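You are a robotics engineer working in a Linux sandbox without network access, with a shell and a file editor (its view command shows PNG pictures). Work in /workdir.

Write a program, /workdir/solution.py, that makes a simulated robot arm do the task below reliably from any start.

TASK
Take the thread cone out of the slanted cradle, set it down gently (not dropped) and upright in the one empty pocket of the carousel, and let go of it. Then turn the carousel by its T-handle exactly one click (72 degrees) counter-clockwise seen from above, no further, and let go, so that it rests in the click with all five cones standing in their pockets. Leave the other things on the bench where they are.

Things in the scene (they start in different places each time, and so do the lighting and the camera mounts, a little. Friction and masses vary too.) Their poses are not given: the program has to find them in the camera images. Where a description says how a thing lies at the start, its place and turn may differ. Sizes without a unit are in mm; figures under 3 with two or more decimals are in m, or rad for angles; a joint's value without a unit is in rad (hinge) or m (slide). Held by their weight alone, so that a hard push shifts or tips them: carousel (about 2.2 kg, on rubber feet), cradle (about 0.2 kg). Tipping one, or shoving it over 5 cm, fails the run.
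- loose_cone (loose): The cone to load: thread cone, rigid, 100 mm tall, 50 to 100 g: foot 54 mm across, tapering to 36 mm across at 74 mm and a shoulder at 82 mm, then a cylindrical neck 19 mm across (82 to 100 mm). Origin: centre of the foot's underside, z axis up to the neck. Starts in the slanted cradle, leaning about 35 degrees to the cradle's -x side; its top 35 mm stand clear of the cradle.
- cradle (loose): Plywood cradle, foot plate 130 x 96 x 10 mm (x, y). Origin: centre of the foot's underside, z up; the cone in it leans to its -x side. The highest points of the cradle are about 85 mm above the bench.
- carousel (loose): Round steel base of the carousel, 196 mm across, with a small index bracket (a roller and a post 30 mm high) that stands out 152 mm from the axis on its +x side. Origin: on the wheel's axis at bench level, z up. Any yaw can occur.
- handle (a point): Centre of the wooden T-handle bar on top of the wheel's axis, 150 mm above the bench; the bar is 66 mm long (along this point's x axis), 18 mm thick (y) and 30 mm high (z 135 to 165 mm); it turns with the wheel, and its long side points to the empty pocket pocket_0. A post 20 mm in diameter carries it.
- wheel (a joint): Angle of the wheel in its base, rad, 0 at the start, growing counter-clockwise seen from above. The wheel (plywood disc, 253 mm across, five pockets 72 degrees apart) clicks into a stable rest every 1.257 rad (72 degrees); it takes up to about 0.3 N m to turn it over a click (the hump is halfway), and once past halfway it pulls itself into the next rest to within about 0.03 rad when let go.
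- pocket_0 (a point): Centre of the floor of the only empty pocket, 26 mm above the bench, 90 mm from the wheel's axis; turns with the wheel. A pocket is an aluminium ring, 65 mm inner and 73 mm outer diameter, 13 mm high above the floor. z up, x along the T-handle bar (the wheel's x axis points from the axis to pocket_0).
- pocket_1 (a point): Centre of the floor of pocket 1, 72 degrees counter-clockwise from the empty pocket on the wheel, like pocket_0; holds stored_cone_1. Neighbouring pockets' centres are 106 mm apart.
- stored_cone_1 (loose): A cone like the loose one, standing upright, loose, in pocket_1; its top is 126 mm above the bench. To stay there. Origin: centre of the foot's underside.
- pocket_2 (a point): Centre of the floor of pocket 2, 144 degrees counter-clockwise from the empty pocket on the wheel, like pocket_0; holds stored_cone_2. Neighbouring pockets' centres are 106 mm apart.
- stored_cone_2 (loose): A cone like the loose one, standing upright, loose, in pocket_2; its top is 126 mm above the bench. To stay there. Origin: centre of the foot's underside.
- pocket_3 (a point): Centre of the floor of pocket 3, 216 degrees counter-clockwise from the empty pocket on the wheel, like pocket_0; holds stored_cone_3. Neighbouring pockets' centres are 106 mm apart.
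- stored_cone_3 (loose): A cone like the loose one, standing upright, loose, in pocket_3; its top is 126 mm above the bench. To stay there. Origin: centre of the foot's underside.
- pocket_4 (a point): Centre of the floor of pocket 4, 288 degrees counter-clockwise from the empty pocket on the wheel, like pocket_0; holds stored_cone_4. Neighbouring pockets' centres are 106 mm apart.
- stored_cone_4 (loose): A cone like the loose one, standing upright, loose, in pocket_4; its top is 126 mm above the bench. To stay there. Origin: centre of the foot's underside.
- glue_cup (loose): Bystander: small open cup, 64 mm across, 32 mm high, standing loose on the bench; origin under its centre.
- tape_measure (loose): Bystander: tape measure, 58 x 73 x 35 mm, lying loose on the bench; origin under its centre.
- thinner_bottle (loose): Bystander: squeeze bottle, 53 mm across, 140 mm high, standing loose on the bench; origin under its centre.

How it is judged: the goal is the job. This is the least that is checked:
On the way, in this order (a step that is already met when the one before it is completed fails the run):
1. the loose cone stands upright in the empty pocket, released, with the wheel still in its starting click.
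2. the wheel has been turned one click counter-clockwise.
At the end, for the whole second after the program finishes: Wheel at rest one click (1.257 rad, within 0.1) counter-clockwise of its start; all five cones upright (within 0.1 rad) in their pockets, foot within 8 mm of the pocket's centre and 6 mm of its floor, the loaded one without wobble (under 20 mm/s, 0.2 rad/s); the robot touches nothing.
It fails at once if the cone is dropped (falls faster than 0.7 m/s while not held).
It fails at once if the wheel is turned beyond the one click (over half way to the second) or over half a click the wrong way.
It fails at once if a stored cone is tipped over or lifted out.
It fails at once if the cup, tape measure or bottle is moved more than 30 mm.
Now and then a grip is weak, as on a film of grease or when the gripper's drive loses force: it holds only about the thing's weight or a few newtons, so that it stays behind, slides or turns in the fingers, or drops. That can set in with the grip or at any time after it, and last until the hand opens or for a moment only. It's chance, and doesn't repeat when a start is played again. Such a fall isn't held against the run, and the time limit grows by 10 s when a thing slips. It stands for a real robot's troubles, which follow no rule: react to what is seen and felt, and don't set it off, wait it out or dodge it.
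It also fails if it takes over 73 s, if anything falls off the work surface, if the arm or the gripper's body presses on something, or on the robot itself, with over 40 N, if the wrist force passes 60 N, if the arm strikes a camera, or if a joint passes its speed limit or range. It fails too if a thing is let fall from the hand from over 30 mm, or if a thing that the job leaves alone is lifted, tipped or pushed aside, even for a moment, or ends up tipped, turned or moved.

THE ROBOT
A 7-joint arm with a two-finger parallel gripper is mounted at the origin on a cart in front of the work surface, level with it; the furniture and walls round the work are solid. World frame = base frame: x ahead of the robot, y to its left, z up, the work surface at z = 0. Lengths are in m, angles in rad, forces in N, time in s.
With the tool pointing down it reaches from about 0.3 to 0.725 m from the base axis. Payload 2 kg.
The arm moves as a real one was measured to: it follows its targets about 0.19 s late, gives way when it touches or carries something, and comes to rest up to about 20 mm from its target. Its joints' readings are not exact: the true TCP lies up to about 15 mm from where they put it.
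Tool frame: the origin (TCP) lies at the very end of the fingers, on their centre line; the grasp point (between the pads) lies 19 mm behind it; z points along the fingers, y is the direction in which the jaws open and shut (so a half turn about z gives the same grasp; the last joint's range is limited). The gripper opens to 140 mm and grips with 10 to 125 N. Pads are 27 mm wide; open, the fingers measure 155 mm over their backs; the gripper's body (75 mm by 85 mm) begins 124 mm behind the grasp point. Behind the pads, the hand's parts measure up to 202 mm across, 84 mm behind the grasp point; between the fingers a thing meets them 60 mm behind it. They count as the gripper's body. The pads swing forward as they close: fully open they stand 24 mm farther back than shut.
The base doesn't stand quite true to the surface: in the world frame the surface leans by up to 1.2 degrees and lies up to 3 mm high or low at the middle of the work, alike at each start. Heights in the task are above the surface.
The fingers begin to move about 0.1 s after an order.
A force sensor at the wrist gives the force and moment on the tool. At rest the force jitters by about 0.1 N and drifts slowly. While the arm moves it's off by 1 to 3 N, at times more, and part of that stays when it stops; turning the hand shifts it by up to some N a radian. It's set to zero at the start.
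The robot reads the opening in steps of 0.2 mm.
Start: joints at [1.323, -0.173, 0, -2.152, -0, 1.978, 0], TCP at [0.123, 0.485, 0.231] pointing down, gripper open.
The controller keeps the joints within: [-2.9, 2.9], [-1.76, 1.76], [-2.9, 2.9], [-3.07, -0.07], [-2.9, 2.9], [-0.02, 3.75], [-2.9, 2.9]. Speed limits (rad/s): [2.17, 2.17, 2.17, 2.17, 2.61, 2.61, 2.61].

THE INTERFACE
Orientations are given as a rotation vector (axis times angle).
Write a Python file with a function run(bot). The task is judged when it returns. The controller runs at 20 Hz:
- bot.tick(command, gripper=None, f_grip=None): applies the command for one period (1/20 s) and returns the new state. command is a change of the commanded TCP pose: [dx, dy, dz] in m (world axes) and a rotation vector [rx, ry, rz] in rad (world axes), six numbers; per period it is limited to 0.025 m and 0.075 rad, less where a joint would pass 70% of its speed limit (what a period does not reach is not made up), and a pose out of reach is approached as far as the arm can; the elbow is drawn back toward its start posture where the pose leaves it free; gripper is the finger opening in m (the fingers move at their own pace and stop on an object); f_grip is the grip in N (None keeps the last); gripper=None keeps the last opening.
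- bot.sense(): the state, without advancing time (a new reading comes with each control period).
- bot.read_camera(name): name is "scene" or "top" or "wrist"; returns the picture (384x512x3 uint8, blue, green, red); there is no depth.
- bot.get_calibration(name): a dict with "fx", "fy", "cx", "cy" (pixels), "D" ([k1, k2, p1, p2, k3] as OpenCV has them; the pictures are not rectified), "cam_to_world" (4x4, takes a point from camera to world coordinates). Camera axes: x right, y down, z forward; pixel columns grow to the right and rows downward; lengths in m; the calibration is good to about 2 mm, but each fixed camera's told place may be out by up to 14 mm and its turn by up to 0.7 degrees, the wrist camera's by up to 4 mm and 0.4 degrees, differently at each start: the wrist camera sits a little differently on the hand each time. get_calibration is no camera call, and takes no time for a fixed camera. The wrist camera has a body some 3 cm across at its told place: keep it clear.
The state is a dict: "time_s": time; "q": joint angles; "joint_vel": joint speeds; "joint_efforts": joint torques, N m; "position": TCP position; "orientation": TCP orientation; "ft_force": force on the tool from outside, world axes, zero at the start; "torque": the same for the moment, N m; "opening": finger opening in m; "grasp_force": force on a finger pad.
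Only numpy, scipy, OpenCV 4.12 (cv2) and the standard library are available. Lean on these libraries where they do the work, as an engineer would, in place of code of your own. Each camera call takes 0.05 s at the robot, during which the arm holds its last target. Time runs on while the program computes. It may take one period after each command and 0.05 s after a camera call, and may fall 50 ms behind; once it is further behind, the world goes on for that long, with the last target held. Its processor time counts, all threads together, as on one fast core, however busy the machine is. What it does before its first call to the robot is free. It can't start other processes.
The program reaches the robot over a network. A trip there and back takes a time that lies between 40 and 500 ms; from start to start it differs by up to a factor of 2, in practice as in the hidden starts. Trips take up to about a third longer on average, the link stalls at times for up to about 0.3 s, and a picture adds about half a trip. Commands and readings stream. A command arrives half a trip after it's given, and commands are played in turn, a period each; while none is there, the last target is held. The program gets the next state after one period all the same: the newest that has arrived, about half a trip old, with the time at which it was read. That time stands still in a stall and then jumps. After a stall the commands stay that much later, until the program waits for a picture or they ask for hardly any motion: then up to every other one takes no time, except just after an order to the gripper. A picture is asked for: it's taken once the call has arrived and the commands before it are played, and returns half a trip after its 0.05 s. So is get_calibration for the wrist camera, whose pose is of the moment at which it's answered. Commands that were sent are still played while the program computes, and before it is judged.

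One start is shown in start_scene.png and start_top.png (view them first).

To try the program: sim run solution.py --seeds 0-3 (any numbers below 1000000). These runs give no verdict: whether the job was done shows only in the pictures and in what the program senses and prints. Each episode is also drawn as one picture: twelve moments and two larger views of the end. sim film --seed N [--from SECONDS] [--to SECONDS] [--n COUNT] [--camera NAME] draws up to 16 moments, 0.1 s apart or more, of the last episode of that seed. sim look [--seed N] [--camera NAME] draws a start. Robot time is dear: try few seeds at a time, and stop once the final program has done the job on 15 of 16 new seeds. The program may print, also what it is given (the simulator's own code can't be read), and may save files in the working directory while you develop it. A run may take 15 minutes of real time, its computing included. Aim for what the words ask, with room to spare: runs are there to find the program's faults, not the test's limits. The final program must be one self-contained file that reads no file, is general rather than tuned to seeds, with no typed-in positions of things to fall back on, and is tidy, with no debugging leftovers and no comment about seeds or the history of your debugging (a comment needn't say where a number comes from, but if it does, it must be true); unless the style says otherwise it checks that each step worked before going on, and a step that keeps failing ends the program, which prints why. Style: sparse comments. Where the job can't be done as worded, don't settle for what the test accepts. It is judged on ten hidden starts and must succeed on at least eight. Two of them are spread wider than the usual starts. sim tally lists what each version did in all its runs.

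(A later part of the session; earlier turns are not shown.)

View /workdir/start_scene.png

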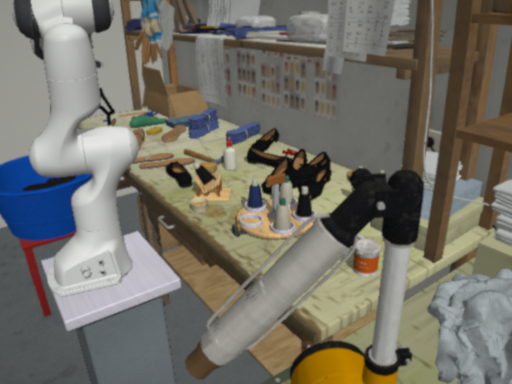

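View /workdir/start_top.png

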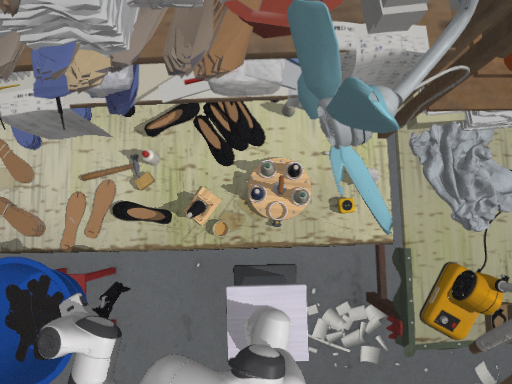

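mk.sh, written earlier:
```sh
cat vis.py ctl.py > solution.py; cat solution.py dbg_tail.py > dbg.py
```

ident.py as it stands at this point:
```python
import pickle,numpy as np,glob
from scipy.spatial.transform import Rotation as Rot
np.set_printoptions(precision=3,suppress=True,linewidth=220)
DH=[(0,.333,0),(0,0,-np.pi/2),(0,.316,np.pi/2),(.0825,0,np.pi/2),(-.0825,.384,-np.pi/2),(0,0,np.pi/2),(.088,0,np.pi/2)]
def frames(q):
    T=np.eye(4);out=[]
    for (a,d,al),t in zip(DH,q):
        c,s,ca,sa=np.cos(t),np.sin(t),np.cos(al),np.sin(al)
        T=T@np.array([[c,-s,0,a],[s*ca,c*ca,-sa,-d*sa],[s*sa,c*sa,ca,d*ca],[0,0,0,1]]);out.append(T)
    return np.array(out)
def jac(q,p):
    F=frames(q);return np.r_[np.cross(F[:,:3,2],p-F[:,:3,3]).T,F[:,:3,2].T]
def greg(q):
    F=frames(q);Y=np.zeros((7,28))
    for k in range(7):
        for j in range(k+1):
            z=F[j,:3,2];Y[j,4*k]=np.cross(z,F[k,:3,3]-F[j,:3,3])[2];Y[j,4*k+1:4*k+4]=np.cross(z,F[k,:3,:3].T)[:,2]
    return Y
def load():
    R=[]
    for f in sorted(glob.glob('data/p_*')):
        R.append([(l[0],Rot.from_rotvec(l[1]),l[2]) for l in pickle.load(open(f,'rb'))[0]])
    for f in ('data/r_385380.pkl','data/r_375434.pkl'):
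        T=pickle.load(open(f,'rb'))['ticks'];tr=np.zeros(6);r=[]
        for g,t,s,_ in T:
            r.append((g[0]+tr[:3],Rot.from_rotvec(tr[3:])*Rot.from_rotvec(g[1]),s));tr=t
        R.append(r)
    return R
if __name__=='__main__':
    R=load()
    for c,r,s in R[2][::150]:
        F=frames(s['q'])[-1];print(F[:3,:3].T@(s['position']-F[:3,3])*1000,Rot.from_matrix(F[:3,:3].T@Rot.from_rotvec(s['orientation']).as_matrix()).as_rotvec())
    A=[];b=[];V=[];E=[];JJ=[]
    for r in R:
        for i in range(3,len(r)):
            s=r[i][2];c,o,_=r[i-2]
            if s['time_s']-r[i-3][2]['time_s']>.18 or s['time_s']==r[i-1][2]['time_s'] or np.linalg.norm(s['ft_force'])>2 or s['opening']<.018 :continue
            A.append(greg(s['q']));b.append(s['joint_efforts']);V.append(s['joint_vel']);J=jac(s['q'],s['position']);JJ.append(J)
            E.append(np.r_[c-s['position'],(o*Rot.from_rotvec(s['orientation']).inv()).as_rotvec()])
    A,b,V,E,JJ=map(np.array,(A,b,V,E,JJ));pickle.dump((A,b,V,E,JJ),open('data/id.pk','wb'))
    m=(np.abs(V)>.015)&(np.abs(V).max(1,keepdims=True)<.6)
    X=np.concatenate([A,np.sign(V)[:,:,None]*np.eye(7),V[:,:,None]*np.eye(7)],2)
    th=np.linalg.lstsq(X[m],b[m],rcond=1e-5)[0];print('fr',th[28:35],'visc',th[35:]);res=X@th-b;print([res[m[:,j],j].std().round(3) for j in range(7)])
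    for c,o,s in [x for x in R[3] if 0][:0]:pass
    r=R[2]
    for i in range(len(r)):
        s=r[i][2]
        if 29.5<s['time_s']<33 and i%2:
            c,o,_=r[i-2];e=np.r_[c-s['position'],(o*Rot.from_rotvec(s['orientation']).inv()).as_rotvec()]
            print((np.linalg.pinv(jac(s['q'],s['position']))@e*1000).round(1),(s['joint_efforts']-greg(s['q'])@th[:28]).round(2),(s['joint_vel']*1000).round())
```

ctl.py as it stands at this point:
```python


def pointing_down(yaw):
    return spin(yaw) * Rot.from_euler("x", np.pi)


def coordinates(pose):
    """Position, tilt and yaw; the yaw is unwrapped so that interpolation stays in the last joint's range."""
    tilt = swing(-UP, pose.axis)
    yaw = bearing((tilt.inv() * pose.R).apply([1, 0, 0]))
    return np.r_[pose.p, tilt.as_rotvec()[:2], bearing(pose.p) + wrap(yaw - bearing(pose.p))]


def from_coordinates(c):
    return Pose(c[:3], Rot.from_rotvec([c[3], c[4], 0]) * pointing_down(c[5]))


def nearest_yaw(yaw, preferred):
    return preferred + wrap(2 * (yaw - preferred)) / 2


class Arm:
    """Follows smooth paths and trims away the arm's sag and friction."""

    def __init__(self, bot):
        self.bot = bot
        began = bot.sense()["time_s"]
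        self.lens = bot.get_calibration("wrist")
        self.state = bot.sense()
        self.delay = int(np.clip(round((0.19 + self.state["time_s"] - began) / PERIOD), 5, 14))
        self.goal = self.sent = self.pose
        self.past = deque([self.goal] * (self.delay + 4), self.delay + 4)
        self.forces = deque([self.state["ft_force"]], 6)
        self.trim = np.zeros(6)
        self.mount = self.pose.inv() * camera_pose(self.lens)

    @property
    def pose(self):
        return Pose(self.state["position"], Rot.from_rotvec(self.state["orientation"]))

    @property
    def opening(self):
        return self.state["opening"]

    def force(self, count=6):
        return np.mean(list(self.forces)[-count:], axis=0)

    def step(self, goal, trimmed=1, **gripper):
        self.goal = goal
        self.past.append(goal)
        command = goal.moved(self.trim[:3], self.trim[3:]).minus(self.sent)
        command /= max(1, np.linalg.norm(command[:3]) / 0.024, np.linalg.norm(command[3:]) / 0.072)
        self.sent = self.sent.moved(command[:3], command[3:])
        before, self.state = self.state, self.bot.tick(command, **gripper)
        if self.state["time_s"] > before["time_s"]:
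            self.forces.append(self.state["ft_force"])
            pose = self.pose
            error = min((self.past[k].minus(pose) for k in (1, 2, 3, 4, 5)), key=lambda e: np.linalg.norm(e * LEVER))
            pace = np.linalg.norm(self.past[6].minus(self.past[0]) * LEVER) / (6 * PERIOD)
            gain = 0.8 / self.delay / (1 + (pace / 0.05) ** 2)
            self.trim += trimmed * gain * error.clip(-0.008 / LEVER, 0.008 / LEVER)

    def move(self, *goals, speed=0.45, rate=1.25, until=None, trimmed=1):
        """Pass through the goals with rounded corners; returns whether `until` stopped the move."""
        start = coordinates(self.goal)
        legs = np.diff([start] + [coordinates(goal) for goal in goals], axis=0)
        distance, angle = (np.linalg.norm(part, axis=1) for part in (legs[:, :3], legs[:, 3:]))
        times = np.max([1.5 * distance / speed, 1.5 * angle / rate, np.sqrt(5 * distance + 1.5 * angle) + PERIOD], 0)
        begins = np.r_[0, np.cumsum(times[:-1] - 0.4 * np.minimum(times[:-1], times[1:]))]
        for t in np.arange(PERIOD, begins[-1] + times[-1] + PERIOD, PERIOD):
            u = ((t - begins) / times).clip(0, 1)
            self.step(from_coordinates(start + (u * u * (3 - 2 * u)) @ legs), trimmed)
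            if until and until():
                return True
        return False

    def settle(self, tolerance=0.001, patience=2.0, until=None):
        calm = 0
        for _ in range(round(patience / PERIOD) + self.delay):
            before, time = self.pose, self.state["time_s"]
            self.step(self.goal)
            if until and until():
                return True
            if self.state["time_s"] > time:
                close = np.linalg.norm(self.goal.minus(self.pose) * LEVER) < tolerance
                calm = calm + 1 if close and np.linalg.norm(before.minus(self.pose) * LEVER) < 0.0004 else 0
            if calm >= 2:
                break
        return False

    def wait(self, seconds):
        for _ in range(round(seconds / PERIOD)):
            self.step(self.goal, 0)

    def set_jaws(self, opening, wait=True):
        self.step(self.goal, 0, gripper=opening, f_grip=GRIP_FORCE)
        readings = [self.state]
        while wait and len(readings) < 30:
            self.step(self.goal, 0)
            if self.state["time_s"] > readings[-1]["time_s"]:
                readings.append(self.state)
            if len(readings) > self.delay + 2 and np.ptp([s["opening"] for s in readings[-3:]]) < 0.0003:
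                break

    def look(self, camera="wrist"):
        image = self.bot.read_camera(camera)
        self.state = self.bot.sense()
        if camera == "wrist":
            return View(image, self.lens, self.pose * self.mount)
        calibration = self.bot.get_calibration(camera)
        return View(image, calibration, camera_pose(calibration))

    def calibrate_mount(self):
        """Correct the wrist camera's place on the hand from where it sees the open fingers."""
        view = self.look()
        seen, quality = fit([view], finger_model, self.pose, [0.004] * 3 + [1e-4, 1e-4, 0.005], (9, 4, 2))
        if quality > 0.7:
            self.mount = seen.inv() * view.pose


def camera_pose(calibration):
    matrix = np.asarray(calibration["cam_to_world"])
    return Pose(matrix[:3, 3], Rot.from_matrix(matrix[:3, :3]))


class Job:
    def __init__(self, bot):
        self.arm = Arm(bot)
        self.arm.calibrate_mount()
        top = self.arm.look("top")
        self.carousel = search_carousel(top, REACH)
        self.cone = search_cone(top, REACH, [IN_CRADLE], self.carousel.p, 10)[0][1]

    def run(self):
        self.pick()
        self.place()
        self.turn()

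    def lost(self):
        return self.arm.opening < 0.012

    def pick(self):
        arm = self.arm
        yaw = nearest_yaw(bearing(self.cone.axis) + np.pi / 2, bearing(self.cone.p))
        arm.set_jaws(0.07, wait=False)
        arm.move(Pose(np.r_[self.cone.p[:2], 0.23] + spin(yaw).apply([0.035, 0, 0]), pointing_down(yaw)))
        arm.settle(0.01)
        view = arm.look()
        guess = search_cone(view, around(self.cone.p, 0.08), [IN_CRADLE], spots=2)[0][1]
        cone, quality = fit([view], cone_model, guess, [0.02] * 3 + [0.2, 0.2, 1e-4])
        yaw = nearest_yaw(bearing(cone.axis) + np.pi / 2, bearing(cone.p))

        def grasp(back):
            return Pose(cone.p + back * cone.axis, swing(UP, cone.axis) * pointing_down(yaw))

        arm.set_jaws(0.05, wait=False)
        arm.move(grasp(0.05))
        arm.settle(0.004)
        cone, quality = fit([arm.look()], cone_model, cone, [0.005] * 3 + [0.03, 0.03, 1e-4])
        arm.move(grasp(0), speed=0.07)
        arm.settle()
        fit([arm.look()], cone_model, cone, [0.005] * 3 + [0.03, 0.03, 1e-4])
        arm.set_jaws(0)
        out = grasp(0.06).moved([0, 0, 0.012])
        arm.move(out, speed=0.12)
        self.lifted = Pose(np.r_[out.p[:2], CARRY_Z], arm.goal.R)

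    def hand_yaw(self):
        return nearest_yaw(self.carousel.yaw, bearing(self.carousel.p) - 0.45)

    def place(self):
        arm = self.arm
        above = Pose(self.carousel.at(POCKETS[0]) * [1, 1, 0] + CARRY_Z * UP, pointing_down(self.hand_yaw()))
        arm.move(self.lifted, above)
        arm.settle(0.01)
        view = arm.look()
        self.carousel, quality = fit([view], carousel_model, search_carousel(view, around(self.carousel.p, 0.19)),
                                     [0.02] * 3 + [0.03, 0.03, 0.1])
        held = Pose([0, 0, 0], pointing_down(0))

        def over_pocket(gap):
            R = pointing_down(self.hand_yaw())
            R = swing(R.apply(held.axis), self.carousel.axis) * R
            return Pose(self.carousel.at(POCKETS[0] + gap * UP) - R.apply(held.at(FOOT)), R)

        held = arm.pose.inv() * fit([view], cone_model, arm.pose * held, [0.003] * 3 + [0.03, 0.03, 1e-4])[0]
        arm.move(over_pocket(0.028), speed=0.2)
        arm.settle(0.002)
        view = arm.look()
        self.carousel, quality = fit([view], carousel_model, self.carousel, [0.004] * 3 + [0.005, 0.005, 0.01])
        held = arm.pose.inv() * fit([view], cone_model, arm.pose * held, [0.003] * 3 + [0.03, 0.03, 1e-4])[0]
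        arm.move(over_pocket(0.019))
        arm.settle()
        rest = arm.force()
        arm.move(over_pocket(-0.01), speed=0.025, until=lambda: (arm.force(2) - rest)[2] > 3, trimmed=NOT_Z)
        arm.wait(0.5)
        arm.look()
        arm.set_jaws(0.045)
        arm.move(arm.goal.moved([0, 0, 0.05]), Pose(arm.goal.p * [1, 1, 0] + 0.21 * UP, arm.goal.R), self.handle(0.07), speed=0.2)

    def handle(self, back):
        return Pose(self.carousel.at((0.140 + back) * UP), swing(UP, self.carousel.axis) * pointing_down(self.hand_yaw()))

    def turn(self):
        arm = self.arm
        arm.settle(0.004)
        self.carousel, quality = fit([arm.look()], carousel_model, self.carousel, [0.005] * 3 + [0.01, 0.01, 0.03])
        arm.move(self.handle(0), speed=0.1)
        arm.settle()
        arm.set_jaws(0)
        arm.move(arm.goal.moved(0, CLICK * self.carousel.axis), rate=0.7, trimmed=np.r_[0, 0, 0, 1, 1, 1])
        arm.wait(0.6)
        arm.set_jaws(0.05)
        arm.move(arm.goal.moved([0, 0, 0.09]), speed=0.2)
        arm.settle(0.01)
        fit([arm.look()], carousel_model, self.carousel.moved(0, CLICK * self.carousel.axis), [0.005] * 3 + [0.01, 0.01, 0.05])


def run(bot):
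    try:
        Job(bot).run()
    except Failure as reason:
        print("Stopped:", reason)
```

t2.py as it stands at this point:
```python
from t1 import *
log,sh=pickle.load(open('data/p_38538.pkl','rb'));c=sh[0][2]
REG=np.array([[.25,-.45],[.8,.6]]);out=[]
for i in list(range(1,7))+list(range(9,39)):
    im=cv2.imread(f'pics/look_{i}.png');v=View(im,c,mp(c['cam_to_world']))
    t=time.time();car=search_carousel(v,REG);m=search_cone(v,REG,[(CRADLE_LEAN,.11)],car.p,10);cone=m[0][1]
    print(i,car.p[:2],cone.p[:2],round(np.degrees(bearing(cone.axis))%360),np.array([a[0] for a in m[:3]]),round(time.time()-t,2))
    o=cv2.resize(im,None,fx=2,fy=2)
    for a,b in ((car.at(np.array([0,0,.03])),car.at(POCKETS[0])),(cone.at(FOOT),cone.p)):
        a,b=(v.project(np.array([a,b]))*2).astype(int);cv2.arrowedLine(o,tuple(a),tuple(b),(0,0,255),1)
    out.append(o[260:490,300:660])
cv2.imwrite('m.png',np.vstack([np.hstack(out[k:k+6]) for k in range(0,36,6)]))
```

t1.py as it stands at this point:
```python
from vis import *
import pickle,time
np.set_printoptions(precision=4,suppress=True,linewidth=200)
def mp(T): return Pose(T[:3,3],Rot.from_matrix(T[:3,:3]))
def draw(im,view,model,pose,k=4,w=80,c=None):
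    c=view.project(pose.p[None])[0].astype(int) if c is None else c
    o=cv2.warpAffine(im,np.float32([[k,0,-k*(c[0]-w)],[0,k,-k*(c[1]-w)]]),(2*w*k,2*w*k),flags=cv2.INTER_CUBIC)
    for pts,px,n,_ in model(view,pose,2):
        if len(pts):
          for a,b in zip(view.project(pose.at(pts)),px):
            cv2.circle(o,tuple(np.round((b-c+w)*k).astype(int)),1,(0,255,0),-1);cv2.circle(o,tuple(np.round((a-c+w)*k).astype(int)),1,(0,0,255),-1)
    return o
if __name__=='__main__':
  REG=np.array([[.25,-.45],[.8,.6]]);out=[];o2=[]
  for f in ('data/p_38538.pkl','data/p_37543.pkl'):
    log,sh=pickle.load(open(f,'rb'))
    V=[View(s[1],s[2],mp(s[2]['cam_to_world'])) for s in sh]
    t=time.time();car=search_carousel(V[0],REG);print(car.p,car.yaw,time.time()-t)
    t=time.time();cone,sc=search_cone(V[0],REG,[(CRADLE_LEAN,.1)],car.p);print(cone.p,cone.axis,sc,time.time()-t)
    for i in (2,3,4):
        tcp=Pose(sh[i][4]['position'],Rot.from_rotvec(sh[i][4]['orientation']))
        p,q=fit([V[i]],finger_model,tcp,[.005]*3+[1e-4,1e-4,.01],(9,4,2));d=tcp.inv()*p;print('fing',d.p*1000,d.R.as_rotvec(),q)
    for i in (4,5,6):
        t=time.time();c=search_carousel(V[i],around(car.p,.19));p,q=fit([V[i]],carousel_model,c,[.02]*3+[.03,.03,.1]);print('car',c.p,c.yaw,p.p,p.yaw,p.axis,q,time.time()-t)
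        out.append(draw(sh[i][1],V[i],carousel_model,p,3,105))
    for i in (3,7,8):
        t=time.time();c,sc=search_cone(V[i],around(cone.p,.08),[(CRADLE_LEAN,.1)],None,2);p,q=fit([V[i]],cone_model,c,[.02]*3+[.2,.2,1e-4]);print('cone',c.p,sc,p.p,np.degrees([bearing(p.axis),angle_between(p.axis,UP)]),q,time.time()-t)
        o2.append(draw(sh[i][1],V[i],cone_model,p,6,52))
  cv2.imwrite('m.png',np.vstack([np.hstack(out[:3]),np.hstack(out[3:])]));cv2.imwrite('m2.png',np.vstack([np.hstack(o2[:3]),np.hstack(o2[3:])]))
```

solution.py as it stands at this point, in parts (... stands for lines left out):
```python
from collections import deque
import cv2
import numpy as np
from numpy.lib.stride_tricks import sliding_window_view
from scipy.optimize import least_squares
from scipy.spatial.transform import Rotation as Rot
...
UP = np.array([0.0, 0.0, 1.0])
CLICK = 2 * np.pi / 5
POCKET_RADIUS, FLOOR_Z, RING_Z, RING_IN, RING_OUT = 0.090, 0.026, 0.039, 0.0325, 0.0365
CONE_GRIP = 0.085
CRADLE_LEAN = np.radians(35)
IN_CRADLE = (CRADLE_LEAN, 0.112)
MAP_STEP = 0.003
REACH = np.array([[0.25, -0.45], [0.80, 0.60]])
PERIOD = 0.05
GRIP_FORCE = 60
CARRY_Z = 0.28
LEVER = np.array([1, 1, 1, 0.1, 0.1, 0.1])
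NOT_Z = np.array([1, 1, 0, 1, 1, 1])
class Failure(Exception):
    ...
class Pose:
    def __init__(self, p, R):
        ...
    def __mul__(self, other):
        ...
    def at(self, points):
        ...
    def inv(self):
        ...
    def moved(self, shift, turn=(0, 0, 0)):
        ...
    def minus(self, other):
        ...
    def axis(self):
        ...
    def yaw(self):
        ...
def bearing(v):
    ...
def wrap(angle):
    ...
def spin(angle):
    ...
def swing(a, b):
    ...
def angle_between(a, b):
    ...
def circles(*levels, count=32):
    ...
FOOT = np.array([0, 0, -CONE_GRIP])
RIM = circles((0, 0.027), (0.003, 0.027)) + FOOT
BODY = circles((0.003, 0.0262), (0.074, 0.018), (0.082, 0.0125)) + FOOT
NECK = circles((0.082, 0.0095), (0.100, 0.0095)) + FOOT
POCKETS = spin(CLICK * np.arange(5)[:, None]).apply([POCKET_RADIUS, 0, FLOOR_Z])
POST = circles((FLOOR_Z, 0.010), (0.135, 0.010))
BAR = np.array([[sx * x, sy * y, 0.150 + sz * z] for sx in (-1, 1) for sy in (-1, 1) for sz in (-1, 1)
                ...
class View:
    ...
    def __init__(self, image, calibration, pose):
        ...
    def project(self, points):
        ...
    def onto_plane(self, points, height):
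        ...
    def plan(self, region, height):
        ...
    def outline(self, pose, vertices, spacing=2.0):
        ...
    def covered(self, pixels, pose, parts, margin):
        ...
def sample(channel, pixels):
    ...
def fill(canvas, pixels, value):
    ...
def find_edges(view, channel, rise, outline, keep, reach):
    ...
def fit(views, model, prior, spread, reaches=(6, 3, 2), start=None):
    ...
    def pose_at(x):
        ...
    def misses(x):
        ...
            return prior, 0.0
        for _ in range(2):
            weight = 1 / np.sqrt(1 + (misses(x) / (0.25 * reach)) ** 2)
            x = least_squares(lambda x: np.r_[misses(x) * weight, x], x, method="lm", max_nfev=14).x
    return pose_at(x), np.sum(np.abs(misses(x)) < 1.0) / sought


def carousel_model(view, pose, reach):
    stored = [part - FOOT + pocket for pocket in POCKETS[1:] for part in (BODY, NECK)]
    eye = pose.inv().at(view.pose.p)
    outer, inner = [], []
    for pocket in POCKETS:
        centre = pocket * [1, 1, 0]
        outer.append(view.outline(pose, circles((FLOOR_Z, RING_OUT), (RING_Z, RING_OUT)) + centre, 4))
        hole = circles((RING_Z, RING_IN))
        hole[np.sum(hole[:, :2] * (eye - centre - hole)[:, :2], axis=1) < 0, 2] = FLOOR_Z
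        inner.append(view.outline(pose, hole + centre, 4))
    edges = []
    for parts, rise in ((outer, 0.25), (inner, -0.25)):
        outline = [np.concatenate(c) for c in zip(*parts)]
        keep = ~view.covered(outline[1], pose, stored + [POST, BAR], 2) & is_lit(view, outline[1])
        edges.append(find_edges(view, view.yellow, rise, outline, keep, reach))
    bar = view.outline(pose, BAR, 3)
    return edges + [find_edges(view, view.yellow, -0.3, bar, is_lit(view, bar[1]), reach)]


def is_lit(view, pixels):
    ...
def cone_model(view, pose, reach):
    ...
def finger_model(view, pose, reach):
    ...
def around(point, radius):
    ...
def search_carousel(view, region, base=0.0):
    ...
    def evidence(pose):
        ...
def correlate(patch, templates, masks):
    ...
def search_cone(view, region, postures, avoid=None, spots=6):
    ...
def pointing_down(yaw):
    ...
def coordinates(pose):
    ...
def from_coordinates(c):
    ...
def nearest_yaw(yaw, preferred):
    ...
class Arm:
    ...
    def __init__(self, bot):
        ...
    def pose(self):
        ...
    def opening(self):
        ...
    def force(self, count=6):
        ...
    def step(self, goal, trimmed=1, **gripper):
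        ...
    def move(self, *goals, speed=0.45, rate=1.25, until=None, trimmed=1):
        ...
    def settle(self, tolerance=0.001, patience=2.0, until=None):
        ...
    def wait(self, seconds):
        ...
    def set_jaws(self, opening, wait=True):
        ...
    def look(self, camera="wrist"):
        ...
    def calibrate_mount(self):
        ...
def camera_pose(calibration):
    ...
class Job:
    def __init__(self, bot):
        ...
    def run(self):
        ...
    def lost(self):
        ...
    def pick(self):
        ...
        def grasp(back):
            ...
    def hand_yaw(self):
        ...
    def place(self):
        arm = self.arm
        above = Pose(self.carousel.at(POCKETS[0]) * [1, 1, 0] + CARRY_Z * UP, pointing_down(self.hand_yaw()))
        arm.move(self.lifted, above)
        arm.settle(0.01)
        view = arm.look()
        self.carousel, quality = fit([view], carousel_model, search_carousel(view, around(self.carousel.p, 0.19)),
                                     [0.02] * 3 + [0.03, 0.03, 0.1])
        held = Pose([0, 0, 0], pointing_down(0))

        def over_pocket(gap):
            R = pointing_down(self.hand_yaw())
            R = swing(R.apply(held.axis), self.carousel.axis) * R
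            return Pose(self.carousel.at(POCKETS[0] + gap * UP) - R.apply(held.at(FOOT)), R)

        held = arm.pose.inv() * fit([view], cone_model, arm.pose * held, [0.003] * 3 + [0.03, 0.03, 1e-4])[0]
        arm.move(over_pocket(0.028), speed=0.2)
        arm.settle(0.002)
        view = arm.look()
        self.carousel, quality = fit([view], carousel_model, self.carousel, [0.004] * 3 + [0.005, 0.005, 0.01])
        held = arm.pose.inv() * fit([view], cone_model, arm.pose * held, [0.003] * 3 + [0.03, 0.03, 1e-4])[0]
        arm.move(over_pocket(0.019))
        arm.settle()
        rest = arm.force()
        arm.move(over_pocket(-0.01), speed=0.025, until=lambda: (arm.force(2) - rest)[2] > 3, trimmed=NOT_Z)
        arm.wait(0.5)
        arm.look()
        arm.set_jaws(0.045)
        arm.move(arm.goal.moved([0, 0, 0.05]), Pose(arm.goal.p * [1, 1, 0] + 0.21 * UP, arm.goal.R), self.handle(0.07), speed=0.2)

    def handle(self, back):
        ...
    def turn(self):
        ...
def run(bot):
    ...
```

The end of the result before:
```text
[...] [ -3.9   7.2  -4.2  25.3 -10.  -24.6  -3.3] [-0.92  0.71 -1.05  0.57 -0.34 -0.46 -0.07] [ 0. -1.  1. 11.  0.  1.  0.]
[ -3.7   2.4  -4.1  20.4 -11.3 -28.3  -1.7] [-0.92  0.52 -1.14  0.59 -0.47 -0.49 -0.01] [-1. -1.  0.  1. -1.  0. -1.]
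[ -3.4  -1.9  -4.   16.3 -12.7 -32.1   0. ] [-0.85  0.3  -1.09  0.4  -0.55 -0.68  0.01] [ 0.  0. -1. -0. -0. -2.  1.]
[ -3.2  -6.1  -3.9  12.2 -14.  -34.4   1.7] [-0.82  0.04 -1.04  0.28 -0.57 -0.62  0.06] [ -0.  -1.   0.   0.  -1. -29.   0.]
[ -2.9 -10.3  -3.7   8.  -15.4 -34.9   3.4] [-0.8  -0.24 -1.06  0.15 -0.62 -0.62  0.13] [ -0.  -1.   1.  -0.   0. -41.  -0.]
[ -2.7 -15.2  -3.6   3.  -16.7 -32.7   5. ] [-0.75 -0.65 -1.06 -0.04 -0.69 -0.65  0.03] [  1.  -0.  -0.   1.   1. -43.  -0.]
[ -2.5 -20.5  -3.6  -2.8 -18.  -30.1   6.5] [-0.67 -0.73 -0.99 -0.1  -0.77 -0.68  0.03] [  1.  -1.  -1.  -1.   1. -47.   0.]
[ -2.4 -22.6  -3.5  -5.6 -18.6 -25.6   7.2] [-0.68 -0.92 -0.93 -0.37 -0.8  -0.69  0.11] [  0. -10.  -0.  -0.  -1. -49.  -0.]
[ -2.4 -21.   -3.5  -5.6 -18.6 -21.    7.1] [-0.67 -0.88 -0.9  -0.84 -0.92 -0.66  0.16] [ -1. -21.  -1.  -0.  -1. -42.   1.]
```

```bash
cd /workdir; cat > id2.py <<'E'
import pickle,numpy as np
from scipy.optimize import least_squares
np.set_printoptions(precision=3,suppress=True,linewidth=220)
A,b,V,E,JJ=pickle.load(open('data/id.pk','rb'))
m=np.abs(V).max(1)<.12;A,b,V,E,JJ=[a[m] for a in (A,b,V,E,JJ)];print(len(A))
N=np.array([np.linalg.svd(J)[2][-1] for J in JJ]);P=np.linalg.pinv(JJ)
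U,S,Vt=np.linalg.svd(A.reshape(-1,28),full_matrices=False);B=Vt[S>1e-3*S[0]].T;A=A@B;n=A.shape[2]
for L in (0,.2439):
  # stiffness about a point L behind the TCP is tested by shifting the Jacobian
  z=JJ[:,3:,6];Sh=np.tile(np.eye(6),(len(A),1,1));Sh[:,:3,3:]=-np.cross(np.eye(3)[None],(-z*L)[:,None,:])
  J2=Sh@JJ;E2=np.einsum('nij,nj->ni',Sh,E)
  def res(x):
    Kq,Kx,D=x[:7],np.repeat(x[7:9],3),x[9:16];Dx=np.repeat(x[16:18],3)
    r=A@x[18:]+Kq*np.einsum('nij,nj->ni',P,E)+np.einsum('nji,nj->ni',J2,Kx*E2-Dx*np.einsum('nij,nj->ni',J2,V))-D*V-b
    k=Kq*N;k/=np.linalg.norm(k,axis=1,keepdims=True)
    return (r-k*np.sum(k*r,1,keepdims=True)).ravel()
  x0=np.r_[40,30,50,25,35,25,10,400,15,4,6,5,5,3,2,1,37,2,np.linalg.lstsq(A.reshape(-1,n),b.ravel())[0]]
  s=least_squares(res,x0,loss='soft_l1',f_scale=.1);print(L,s.x[:18],s.fun.reshape(-1,7).std(0))
  th=s.x[18:];f=b-A@th
  for j in range(7): print(j,[np.percentile(f[V[:,j]*sg>.012,j],[10,50,90]) for sg in (-1,1)])
E
python3 id2.py
```

```text
949
0 [ 30.643  43.825   8.111  26.404  30.363  20.992   9.006 148.934   2.303   1.423   8.717  -5.179   1.424   3.362   3.16    0.224  21.008  -0.653] [0.113 0.323 0.381 0.381 0.152 0.195 0.188]
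0 [array([-1.423, -1.219, -0.669]), array([0.162, 0.775, 1.182])]
1 [array([-3.108, -1.84 , -0.778]), array([-0.119,  0.34 ,  0.63 ])]
2 [array([-1.34 , -0.555, -0.374]), array([0.327, 0.477, 0.961])]
3 [array([-0.532, -0.084,  0.189]), array([1.244, 1.555, 1.865])]
4 [array([-1.095, -0.993, -0.754]), array([0.551, 0.821, 0.995])]
5 [array([-0.514, -0.428, -0.182]), array([0.731, 0.826, 0.899])]
6 [array([-0.556, -0.368, -0.31 ]), array([0.145, 0.325, 0.418])]
0.2439 [ 42.579  30.411 618.626  21.178  36.064  24.135   7.921 256.196   8.885  10.582   7.036 202.791   2.131   5.308   3.744   1.07   36.694   0.518] [0.453 0.287 0.033 0.31  0.18  0.193 0.166]
0 [array([-1.423, -1.219, -0.669]), array([0.162, 0.775, 1.182])]
1 [array([-3.198, -1.909, -0.828]), array([-0.225,  0.272,  0.552])]
2 [array([-1.178, -0.4  , -0.226]), array([0.296, 0.469, 0.994])]
3 [array([-0.577, -0.141,  0.108]), array([1.222, 1.518, 1.85 ])]
4 [array([-1.055, -0.892, -0.691]), array([0.59 , 0.871, 1.056])]
5 [array([-0.588, -0.513, -0.219]), array([0.646, 0.761, 0.84 ])]
6 [array([-0.575, -0.369, -0.31 ]), array([0.127, 0.324, 0.413])]
```

```bash
cd /workdir; cat vis.py ctl.py > probe.py; cat >> probe.py <<'E'
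import pickle
def run(bot):
    a=Arm(bot);rng=np.random.default_rng(0);out=[]
    for g in (Pose([.48,.25,.2],Rot.from_euler('y',-.6)*pointing_down(1.)),Pose([.6,-.05,.22],pointing_down(0))):
        a.move(g,trimmed=0);a.wait(.5)
        for i in range(26):
            d=rng.uniform(-1,1,6)*[.004,.003,.004,.01,.01,.015]
            for k in range(7):
                a.step(g.moved(d[:3],d[3:]),0);out.append((i,k,a.sent.p,a.sent.R.as_rotvec(),a.state))
    pickle.dump(out,open('data/stat.pk','wb'))
E
sim run probe.py --seeds 0; cat > id3.py <<'E'
from ident import *
from scipy.optimize import least_squares
o=pickle.load(open('data/stat.pk','rb'));rows=[]
for n in range(0,len(o),7):
    s=o[n+6][4];e=np.r_[o[n][2]-s['position'],(Rot.from_rotvec(o[n][3])*Rot.from_rotvec(s['orientation']).inv()).as_rotvec()]
    rows.append((e,(s['joint_efforts']+o[n+5][4]['joint_efforts'])/2,jac(s['q'],s['position']),s['joint_vel'],s['q']))
for x in o[70:92]: print(x[4]['time_s'].__round__(2),x[4]['joint_efforts'],x[4]['joint_vel'])
A,b,V,E,JJ=pickle.load(open('data/id.pk','rb'));th=np.linalg.lstsq(A.reshape(-1,28),b.ravel(),rcond=1e-3)[0]
E,b,JJ,V,Q=map(np.array,zip(*rows));b=b-np.array([greg(q)@th for q in Q]);P=np.linalg.pinv(JJ)
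def res(x):
    L=x[9];z=JJ[:,3:,6];Sh=np.tile(np.eye(6),(len(E),1,1));Sh[:,:3,3:]=-np.cross(np.eye(3)[None],(-z*L)[:,None,:])
    r=x[:7]*np.einsum('nij,nj->ni',P,E)+np.einsum('nji,nj->ni',Sh@JJ,np.repeat(x[7:9],3)*np.einsum('nij,nj->ni',Sh,E))-b
    return np.r_[np.diff(r[4:26],axis=0),np.diff(r[30:],axis=0)].ravel()
s=least_squares(res,[40,30,50,25,35,25,10,400,15,.1],loss='soft_l1',f_scale=.1);print(s.x,s.fun.reshape(-1,7).std(0),np.diff(b[30:],axis=0).std(0))
E
python3 id3.py
```

```text
seed 0: ran (24.39 s)
  peaks (forces smoothed over 0.04 s; joint_speed as a share of its limit): {'wrist_N': 1.28, 'joint_speed': 0.37}
seed 0 drawn, picture: /workdir/pics/film_6_0.png
1 run
5.95 [ -0.428 -19.661  -0.436  23.25    1.015   3.818  -0.103] [-0.079 -0.     0.025  0.001 -0.002 -0.001  0.   ]
5.99 [ -0.394 -19.711  -0.299  23.334   1.069   3.763  -0.027] [-0.063 -0.     0.026 -0.    -0.001  0.     0.   ]
6.05 [ -0.51  -19.623  -0.442  23.329   1.151   3.756  -0.108] [-0.045 -0.     0.03   0.001  0.001  0.    -0.001]
6.1 [ -0.571 -19.555  -0.643  23.132   1.153   3.817  -0.096] [-0.035  0.001  0.03   0.001 -0.001 -0.001 -0.001]
6.15 [ -0.856 -19.012  -0.882  22.706   0.941   3.939  -0.317] [-0.017 -0.001  0.009 -0.015 -0.     0.044 -0.046]
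6.2 [ -0.897 -19.15   -0.725  22.976   0.909   3.906  -0.312] [-0.014 -0.     0.001 -0.025 -0.001  0.049 -0.05 ]
6.23 [ -0.829 -19.189  -0.809  23.093   1.03    3.825  -0.328] [-0.018 -0.     0.002 -0.025 -0.002  0.041 -0.042]
6.29 [ -0.724 -19.234  -0.623  23.181   0.994   3.893  -0.32 ] [-0.023 -0.001  0.011 -0.022  0.     0.031 -0.028]
6.34 [ -0.778 -19.302  -0.621  23.196   1.057   3.924  -0.357] [-0.027 -0.     0.017 -0.015 -0.     0.023 -0.019]
6.39 [ -0.753 -19.25   -0.705  23.068   1.082   3.969  -0.358] [-0.028 -0.001  0.022 -0.008  0.     0.016 -0.012]
6.45 [ -0.574 -19.237  -0.591  23.275   1.182   3.88   -0.372] [-0.028 -0.     0.025 -0.005 -0.001  0.008 -0.014]
6.49 [  0.202 -19.483  -0.069  24.146   1.857   3.608  -0.447] [ 0.002 -0.002  0.022 -0.     0.002  0.    -0.068]
6.53 [ -0.064 -19.42   -0.536  24.243   1.896   3.62   -0.338] [-0.    -0.     0.04  -0.002  0.001  0.002 -0.059]
6.6 [ -0.447 -19.509  -0.977  24.281   2.006   3.472  -0.341] [ 0.    -0.001  0.043 -0.001  0.003 -0.    -0.024]
6.64 [ -0.536 -19.369  -0.967  24.209   2.075   3.498  -0.434] [-0.     0.     0.036 -0.002  0.008 -0.    -0.014]
6.67 [ -0.72  -19.424  -1.03   24.208   2.039   3.39   -0.314] [ 0.001 -0.001  0.031  0.     0.009  0.001 -0.015]
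6.74 [ -0.82  -19.412  -0.98   24.198   1.981   3.471  -0.34 ] [ 0.     0.     0.018  0.     0.014  0.001 -0.013]
6.79 [ -0.779 -19.449  -0.963  24.265   2.112   3.45   -0.343] [-0.     0.002  0.012  0.     0.014 -0.001 -0.015]
6.84 [ -1.093 -19.71   -1.517  24.413   2.155   3.707  -0.337] [-0.001 -0.001 -0.002 -0.     0.045 -0.001 -0.042]
6.9 [ -0.932 -19.62   -1.306  24.488   2.002   3.858  -0.41 ] [-0.013  0.    -0.001  0.001  0.049  0.001 -0.055]
6.94 [ -0.79  -19.585  -1.235  24.541   1.947   3.88   -0.323] [-0.017  0.    -0.001  0.     0.038  0.001 -0.047]
6.99 [ -0.76  -19.711  -1.07   24.523   1.867   3.882  -0.313] [-0.017  0.    -0.001  0.     0.027  0.001 -0.036]
[ -1.982  38.945  -7.035  25.054  30.356  24.994  13.958 283.431   8.595   0.244] [0.251 0.129 0.242 0.201 0.151 0.1   0.087] [0.544 1.303 0.451 1.115 0.318 0.333 0.319]
```

```bash
cd /workdir; cat >> id3.py <<'E'
N=np.array([np.linalg.svd(J)[2][-1] for J in JJ])
def res2(y):
    x=np.r_[40,30,50,25,35,25,10,y,.244];r=res(x).reshape(-1,7);k=x[:7]*np.r_[N[5:26],N[31:]];k/=np.linalg.norm(k,axis=1,keepdims=True)
    return (r-k*np.sum(k*r,1,keepdims=True)).ravel()
s=least_squares(res2,[400,15],loss='soft_l1',f_scale=.1);print(s.x,s.fun.reshape(-1,7).std(0))
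E
python3 id3.py | tail -1
cat > fake.py <<'E'
from ident import *
from collections import deque
Q0=np.array([1.323,-0.173,0,-2.152,0,1.978,0]);KQ=np.array([40,30,50,25,35,25,10.]);DQ=np.array([4,6,5,5,3,2,1.])
class Fake:
    def __init__(s,fr=(1.0,1.08,.55,.85,.88,.63,.35),kx=(400,15),lat=1,sag=1.5):
        s.q=Q0.copy();s.qd=Q0.copy();s.v=np.zeros(7);s.t=0;s.fr=np.array(fr);s.kx=np.repeat(kx,3);s.lat=lat;s.sag=sag
        s.p,s.R=s.fk(s.qd);s.cmd=deque([np.zeros(6)]*lat);s.st=deque([s.state()]*2,2);s.qs=[]
    def fk(s,q):
        F=frames(q)[-1];return F[:3,3]+.350866*F[:3,2],Rot.from_matrix(F[:3,:3])
    def state(s):
        p,R=s.fk(s.q);return dict(time_s=s.t,q=s.q.copy(),position=p,orientation=R.as_rotvec(),ft_force=np.zeros(3),opening=.05,joint_vel=s.v.copy())
    def sense(s): return s.st[0]
    def get_calibration(s,n):
        for i in range(s.lat+1): s.tick(np.zeros(6))
        return dict(cam_to_world=np.eye(4))
    def tick(s,c,**k):
        s.cmd.append(c);c=s.cmd.popleft();s.p=s.p+c[:3];s.R=Rot.from_rotvec(c[3:])*s.R;old=s.qd.copy()
        for i in range(3):
            p,R=s.fk(s.qd);J=jac(s.qd,p);P=np.linalg.pinv(J)
            s.qd=s.qd+P@np.r_[s.p-p,(s.R*R.inv()).as_rotvec()]+(i==0)*.025*(np.eye(7)-P@J)@(Q0-s.qd)
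        F=frames(s.q);J=jac(s.q,F[-1,:3,3]+.107*F[-1,:3,2]);K=np.diag(KQ)+J.T@(s.kx[:,None]*J);D=np.diag(DQ)+J.T@(np.repeat([37,2],3)[:,None]*J)
        M=np.eye(7)*.1
        for k,m in ((2,3.5),(3,3.5),(4,2),(6,3.5)):
            Jk=jac(s.q,F[k,:3,3]+(k==6)*.1*F[k,:3,2])[:3];Jk[:,k+1:]=0;M+=m*Jk.T@Jk
        h=.0125;A=M/h+D+K*h
        for i in range(4):
            b=M@s.v/h+K@(s.qd-s.q)-s.sag*J[2]
            for it in range(6):
                for j in range(7):
                    r=b[j]-A[j]@s.v+A[j,j]*s.v[j];s.v[j]=np.sign(r)*max(abs(r)-s.fr[j],0)/A[j,j]
            s.q=s.q+h*s.v
        s.t+=.05;s.st.append(s.state());s.qs.append(s.qd.copy());return s.st[0]
if __name__=='__main__':
    R=load()
    for kx,sag in (((400,15),0),((400,15),1.5),((400,15),3),((280,9),1.5)):
      out=[]
      for r in (R[0],R[2],R[3]):
        f=Fake(kx=kx,sag=sag);p,o=r[0][2]['position'],Rot.from_rotvec(r[0][2]['orientation']);e=[];t=r[0][2]['time_s']
        for c,oc,s in r:
            x=f.tick(np.r_[c-p,(oc*o.inv()).as_rotvec()]);p,o=c,oc
            if np.abs(s['joint_vel']).max()<.05 and np.linalg.norm(s['ft_force'])<2: e.append(np.r_[x['position']-s['position'],x['q']-s['q']])
        print(kx,sag,(np.mean(e,0)*1000).round(1),(np.std(e,0)*1000).round(1))
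E
OMP_NUM_THREADS=1 python3 fake.py
```

```text
[265.614  11.362] [0.393 0.217 0.327 0.215 0.178 0.11  0.094]
(400, 15) 0 [   2.8    2.6    5.2  537.9  -19.4 -516.3    8.4  -83.6  -10.4   66.3] [  1.2   1.6   3.  253.8  61.  244.1   7.2  99.8  32.5  70.5]
(400, 15) 0 [   3.8    1.1    8.2  658.   -51.5 -646.2    9.4 -119.4  -24.8   86.3] [  1.7   2.3   1.9 202.1  47.  199.6   5.9 100.   22.6  77.6]
(400, 15) 0 [   3.4    0.2    7.7  448.5  -34.  -443.3    4.5  -75.9   -0.6   56.7] [  1.1   3.6   1.2 201.5  27.3 194.4   3.6  90.4  13.7  68.7]
(400, 15) 1.5 [   1.7    2.3    2.7  537.7  -16.7 -516.7    5.2  -83.3   -8.9   66.1] [  1.1   1.5   2.9 253.8  61.  244.2   7.3 100.   32.5  71. ]
(400, 15) 1.5 [   2.3    0.8    5.6  657.9  -48.1 -646.7    6.3 -119.2  -23.4   86.5] [  1.6   2.2   1.8 202.   47.1 199.7   6.3 100.1  23.   77.5]
(400, 15) 1.5 [   2.1   -0.3    5.   448.4  -30.5 -443.6    1.7  -75.6    1.1   57.1] [  0.9   3.5   1.2 201.5  27.4 194.6   3.3  90.3  13.7  68. ]
(400, 15) 3 [   0.6    1.9    0.1  537.6  -14.  -517.     1.7  -83.    -7.5   66. ] [  1.1   1.5   2.9 253.7  61.1 244.4   7.5 100.1  32.6  71.4]
(400, 15) 3 [   0.8    0.5    2.8  657.8  -44.6 -647.2    3.2 -119.   -21.9   86.7] [  1.7   2.1   1.8 202.   47.3 199.9   6.7 100.1  23.4  77.3]
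(400, 15) 3 [   0.8   -0.8    2.3  448.3  -26.9 -443.9   -1.1  -75.4    2.9   57.4] [  0.8   3.4   1.2 201.5  27.5 194.8   3.   90.3  13.6  67.3]
(280, 9) 1.5 [   0.8    2.3    2.1  537.7  -15.6 -516.4    4.8  -82.7  -10.6   65.7] [  1.3   1.6   3.5 253.5  60.2 244.5   6.7  99.9  32.   71.5]
(280, 9) 1.5 [   1.7    0.6    5.2  658.1  -48.6 -646.8    5.3 -119.5  -24.7   87.3] [  1.6   2.1   1.9 202.1  47.4 199.7   6.1 100.3  23.4  78.1]
(280, 9) 1.5 [   1.3   -0.6    4.6  448.8  -30.8 -443.6    1.   -76.2   -0.5   58.2] [  1.1   3.9   1.4 201.3  28.  194.8   3.2  91.2  13.2  69.9]
```

```bash
cd /workdir; sed -i 's/\.025\*(np.eye(7)-P@J)@(Q0-s.qd)/.05*(np.eye(7)-P@J)[:,2]*(-s.qd[2])/; s/for kx,sag in .*:/for kx,sag in (((400,15),4),((280,11),3),((280,11),4.5)):/' fake.py; OMP_NUM_THREADS=1 python3 fake.py
python3 - <<'E'
s=open('ctl.py').read()
a=s.index('    def step(');b=s.index('    def move(')
s=s[:a]+'''    def step(self, goal, trimmed=1, **gripper):
        """One period toward `goal`; `trimmed` masks the directions in which the error is integrated."""
        advance = goal.minus(self.goal) + trimmed * self.correction
        self.goal = goal
        self.past.append(goal)
        self.trim += trimmed * self.correction
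        tip, flange = jacobians(self.state["q"])
        inverse = np.linalg.pinv(tip, 1e-2)
        elbow = (np.eye(7) - inverse @ tip)[:, 2] * -ELBOW_PULL * self.state["q"][2]
        self.drag = (self.drag + (inverse @ advance + elbow) / EPS).clip(-1, 1)
        stiffness = np.diag(JOINT_STIFFNESS) + flange.T @ (FLANGE_STIFFNESS[:, None] * flange)
        lead = self.trim + tip @ np.linalg.solve(stiffness, FF * JOINT_FRICTION * self.drag)
        command = goal.moved(lead[:3], lead[3:]).minus(self.sent)
        command /= max(1, np.linalg.norm(command[:3]) / 0.0245, np.linalg.norm(command[3:]) / 0.074)
        self.sent = self.sent.moved(command[:3], command[3:])
        before, self.state = self.state, self.bot.tick(command, **gripper)
        self.correction = np.zeros(6)
        if self.state["time_s"] > before["time_s"]:
            self.forces.append(self.state["ft_force"])
            pose = self.pose
            error = min((self.past[k].minus(pose) for k in range(5)), key=lambda e: np.linalg.norm(e * LEVER))
            pace = np.linalg.norm(self.past[6].minus(self.past[0]) * LEVER) / (6 * PERIOD)
            gain = GAIN / self.delay / (1 + (pace / PACE) ** 2)
            self.correction = gain * error.clip(-0.008 / LEVER, 0.008 / LEVER)

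'''+s[b:]
s=s.replace("        self.trim = np.zeros(6)\n","        self.trim, self.correction, self.drag = np.zeros(6), np.zeros(6), np.zeros(7)\n")
s=s.replace("class Arm:",'''def jacobians(q):
    """The arm's Jacobians at the TCP and at the flange."""
    R, p, axes, origins = np.eye(3), np.zeros(3), [], []
    for (a, d, twist), angle in zip(LINKS, q):
        c, s = np.cos(angle), np.sin(angle)
        ct, st = np.cos(twist * np.pi / 2), np.sin(twist * np.pi / 2)
        p = p + R @ [a, -d * st, d * ct]
        R = R @ [[c, -s, 0], [s * ct, c * ct, -st], [s * st, c * st, ct]]
        axes.append(R[:, 2])
        origins.append(p)
    return [np.c_[np.cross(axes, p + length * axes[-1] - origins), axes].T for length in (0.351, 0.107)]


class Arm:''')
open('ctl.py','w').write(s)
s=open('vis.py').read()
s=s.replace("LEVER =","""LINKS = [(0, 0.333, 0), (0, 0, -1), (0, 0.316, 1), (0.0825, 0, 1), (-0.0825, 0.384, -1), (0, 0, 1), (0.088, 0, 1)]
JOINT_STIFFNESS = np.array([40, 30, 50, 25, 35, 25, 10])
FLANGE_STIFFNESS = np.array([320, 320, 320, 12, 12, 12])
JOINT_FRICTION = np.array([1.0, 1.08, 0.55, 0.85, 0.88, 0.63, 0.35])
ELBOW_PULL = 0.05
EPS, FF, GAIN, PACE = 0.002, 0.85, 0.4, 0.03
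LEVER =""")
open('vis.py','w').write(s)
E
sh mk.sh; cat > tune.py <<'E'
import solution as S,numpy as np,sys
from fake import *
from multiprocessing import Pool
def trial(arg):
    (S.EPS,S.FF,S.GAIN,S.PACE),kw,seed=arg;rng=np.random.default_rng(seed)
    f=Fake(**kw);a=S.Arm(f);out=[]
    def st(tol):
        t=f.t;a.settle(tol);t=f.t-t;a.wait(.3);return t,np.linalg.norm(a.goal.minus(a.pose)[:3])*1000
    p=np.r_[rng.uniform(.42,.6),rng.uniform(.2,.38),.11];az=rng.uniform(1.8,3.2);ax=np.r_[.57*np.cos(az),.57*np.sin(az),.82];y=az-np.pi/2
    a.move(S.Pose(p+[0,0,.12],S.pointing_down(y)));a.settle(.01)
    g=S.Pose(p,S.swing(S.UP,ax)*S.pointing_down(y));a.move(g.moved(.05*ax));a.settle(.004)
    a.move(g.moved(rng.normal(0,.002,3)),speed=.07);out+=st(.001)
    h=S.Pose(np.r_[rng.uniform(.45,.65),rng.uniform(-.15,.05),.28],S.pointing_down(rng.uniform(-2,1)))
    a.move(g.moved(.06*ax),g.moved(.06*ax+[0,0,.1]),h);a.settle(.01)
    h=h.moved(np.r_[rng.normal(0,.012,2),-.135]);a.move(h,speed=.2);out+=st(.002)
    h=h.moved(np.r_[rng.normal(0,.002,2),-.035]);e=[]
    a.move(h,speed=.025,until=lambda:e.append(np.linalg.norm((a.pose.p-h.p)[:2])*1000));out+=[max(e[len(e)//2:])]
    return out
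if __name__=='__main__':
  with Pool(4) as P:
    for par in eval(sys.argv[1]):
        print(par,end=' ')
        for kw in (dict(kx=(280,11),sag=4),dict(kx=(400,15),sag=4,lat=3),dict(kx=(280,11),sag=4,fr=np.array((1.0,1.08,.55,.85,.88,.63,.35))*[1.2,1.3,1.5,1.2,.9,1,1])):
            print(np.mean(P.map(trial,[(par,kw,s) for s in range(4)]),0).round(1),end=' ')
        print(flush=True)
E
time OMP_NUM_THREADS=1 python3 tune.py "[(.002,0,.8,.05),(.002,.85,.4,.03),(.002,1,.4,.03),(.002,.85,.25,.03),(.0007,.85,.4,.03),(.0007,.85,.25,.03),(.005,.85,.4,.03),(.002,.85,.4,.06),(.002,.7,.4,.03)]"
```

```text
(400, 15) 4 [  0.4   0.5   0.3 -22.4   1.7  21.3  -1.7  -1.8   2.    0.7] [ 0.5  0.9  1.2 29.8 11.6 29.3  1.7 28.3  3.8 20.8]
(400, 15) 4 [  0.1  -0.2   0.1  16.1  -0.4 -16.9  -0.5  -4.1  -1.7   1.5] [ 1.4  1.4  1.6 53.7  3.2 52.3  3.1 13.3  7.8  9.7]
(400, 15) 4 [  0.3   0.9  -0.2 -33.7  -0.1  35.5  -0.2  -0.6  -0.4  -0.6] [ 0.9  1.   1.1 28.9  2.  32.3  2.8 13.1  6.7  8.8]
(280, 11) 3 [  0.1   0.4   1.2 -22.6  -0.1  21.7  -1.4  -2.3   0.3   0. ] [ 0.5  1.2  1.1 29.8 11.4 29.6  1.9 28.3  3.6 20.6]
(280, 11) 3 [ -0.4  -0.3   0.8  16.2  -2.6 -16.7  -1.1  -4.6  -3.5   2.4] [ 1.3  1.5  1.5 53.7  3.6 52.4  2.6 12.9  7.4  8.8]
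(280, 11) 3 [ -0.2   1.1   0.5 -33.4  -2.   36.   -0.5  -0.1  -2.7  -0.5] [ 1.1  0.8  1.3 28.9  2.6 32.3  2.8 12.6  7.1  7.2]
(280, 11) 4.5 [ -1.4   0.2  -2.5 -22.6   3.8  21.8  -5.3  -2.3   1.7   0.1] [ 0.8  1.4  1.6 29.9 11.3 29.1  2.6 28.4  3.8 21. ]
(280, 11) 4.5 [ -2.2  -0.3  -3.1  16.2   2.2 -16.7  -4.4  -4.7  -2.1   2.7] [ 1.3  1.7  1.7 53.7  3.6 52.3  2.8 13.1  8.1  9.4]
(280, 11) 4.5 [ -2.    0.8  -3.4 -33.4   2.9  36.   -3.7  -0.1  -0.9   0. ] [ 1.   1.   1.6 28.9  2.8 32.4  3.4 12.7  7.2  8.1]
(0.002, 0, 0.8, 0.05) [1.6 1.5 2.  1.4 4.9] [1.8 2.4 1.9 1.3 4.9] [1.9 2.1 2.2 1.5 6.4] 
(0.002, 0.85, 0.4, 0.03) [1.5 0.5 1.3 1.4 1.6] [1.1 1.  2.  1.1 2. ] [1.2 0.5 0.6 1.4 1.9] 
(0.002, 1, 0.4, 0.03) [0.9 0.6 1.7 1.2 1.5] [1.6 1.  2.2 1.7 1.6] [1.2 0.3 0.7 1.6 1.5] 
(0.002, 0.85, 0.25, 0.03) [2.  0.6 1.5 1.7 2. ] [1.4 0.7 2.  1.3 2. ] [1.6 0.5 1.1 1.3 2. ] 
(0.0007, 0.85, 0.4, 0.03) [1.3 0.5 1.  1.2 1.6] [1.3 0.8 1.5 0.8 1.7] [1.5 0.5 0.9 1.2 1.9] 
(0.0007, 0.85, 0.25, 0.03) [1.5 0.6 1.2 1.5 1.9] [1.3 0.9 1.5 1.3 2.1] [1.5 0.5 1.1 1.3 1.9] 
(0.005, 0.85, 0.4, 0.03) [1.6 0.8 1.6 1.4 2.2] [1.2 0.6 1.7 1.6 2. ] [1.3 0.3 0.8 1.6 1.7] 
(0.002, 0.85, 0.4, 0.06) [1.7 0.8 0.9 1.3 1.6] [1.2 1.1 2.1 0.8 2. ] [1.2 0.5 0.6 1.3 1.8] 
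(0.002, 0.7, 0.4, 0.03) [1.3 0.4 1.  1.  2. ] [1.8 0.7 1.9 1.2 1.7] [1.4 0.4 0.7 1.3 2. ] 

real	0m29.788s
user	1m45.656s
sys	0m0.240s
```

```bash
cd /workdir; sed -i 's/^FLANGE_STIFFNESS.*/FLANGE_STIFFNESS = np.array([400, 400, 400, 15, 15, 15])/; s/^EPS, FF.*/EPS, FF, GAIN, PACE = 0.001, 0.95, 0.4, 0.05/' vis.py; sh mk.sh
cat > t3.py <<'E'
from solution import *
import solution as S,pickle
from t1 import mp,draw
np.set_printoptions(precision=2,suppress=True,linewidth=200)
P=lambda a:Pose(a[0],Rot.from_rotvec(a[1]))
for f in ('data/p_38538.pkl','data/p_37543.pkl'):
    log,sh=pickle.load(open(f,'rb'))
    for i in range(2,9):
        im=sh[i][1].astype(float).mean(2);w=sh[i][4]['opening']
        v=View(sh[i][1],sh[i][2],mp(sh[i][2]['cam_to_world']));tcp=Pose(sh[i][4]['position'],Rot.from_rotvec(sh[i][4]['orientation']))
        def model(view,pose,reach):
            edges=[]
            for side in (-1,1):
                for start,end,outward in (([-0.0135,w/2+.0015],[-0.0135,w/2+.0055],[-1,0]),([-0.011,w/2],[0.008,w/2],[0,-1])):
                    points=np.c_[np.linspace(start,end,10)*[1,side],np.full(10,z)];pixels=view.project(pose.at(points))
                    n=view.project(pose.at(points+1e-3*np.r_[outward,0]*[1,side,1]))-pixels;n/=np.linalg.norm(n,axis=1,keepdims=True)
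                    edges.append(find_edges(view,view.light,.15,(points,pixels,n),True,reach))
            return edges
        z=-.024*(w/.14)**2.3
        e=model(v,tcp,7);print(w,z,[np.median(np.sum((px-v.project(tcp.at(p)))*n,1)).round(2) for p,px,n,c in e])
# cone shape against the carousel
for k in (385380,375434):
    D=pickle.load(open(f'data/r_{k}.pkl','rb'))
    for idx,nm,pr,po,q in D['fits']:
        if nm=='carousel_model' and idx>=8:
            im,cal,pose,st=D['views'][idx];v=View(im,cal,P(pose));car=P(po)
            c,q=fit([v],cone_model,car*Pose(POCKETS[0]-FOOT,spin(0)),[.01]*3+[.1,.1,1e-4]);r=car.inv()*c;print((r.at(FOOT)-POCKETS[0])*1000,np.degrees(r.axis),q)
E
python3 t3.py
```

```text
0.14 -0.024 [np.float64(-3.37), np.float64(-3.31), np.float64(-4.33), np.float64(0.67)]
0.14 -0.024 [np.float64(-3.34), np.float64(-3.28), np.float64(-4.19), np.float64(0.58)]
0.14 -0.024 [np.float64(-3.34), np.float64(-3.3), np.float64(-4.17), np.float64(0.59)]
0.049920000000000006 -0.0022394856605767316 [np.float64(-2.95), np.float64(-2.41), np.float64(-3.1), np.float64(1.07)]
0.01904 -0.00024397803600391513 [np.float64(-3.19), np.float64(-2.16), np.float64(-3.21), np.float64(3.06)]
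0.0 -0.0 [np.float64(-3.31), np.float64(7.25), np.float64(-3.31), np.float64(5.6)]
0.060000000000000005 -0.0034187286816618743 [np.float64(-1.98), np.float64(-2.62), np.float64(-3.28), np.float64(1.01)]
0.14 -0.024 [np.float64(-2.36), np.float64(2.18), np.float64(-2.85), np.float64(-4.42)]
0.14 -0.024 [np.float64(-2.39), np.float64(2.13), np.float64(-2.89), np.float64(-4.54)]
0.14 -0.024 [np.float64(-2.37), np.float64(2.23), np.float64(-3.27), np.float64(-4.62)]
0.049920000000000006 -0.0022394856605767316 [np.float64(5.95), np.float64(2.63), np.float64(0.82), np.float64(-3.43)]
0.01904 -0.00024397803600391513 [np.float64(-2.3), np.float64(2.88), np.float64(3.39), np.float64(-2.26)]
0.0 -0.0 [np.float64(-2.67), np.float64(1.87), np.float64(-2.81), np.float64(6.9)]
0.060000000000000005 -0.0034187286816618743 [np.float64(-2.65), np.float64(2.43), np.float64(-2.26), np.float64(-3.78)]
[-1.1  -0.29  7.99] [ 4.41 -0.26 57.13] 0.3269230769230769
[ 3.29 -1.56  7.56] [ 1.76  2.55 57.21] 0.3645833333333333
[ 2.98  0.5  10.69] [-0.13  1.04 57.29] 0.38613861386138615
[ 1.49 -0.64 12.46] [ 1.47  3.39 57.18] 0.3877551020408163
```

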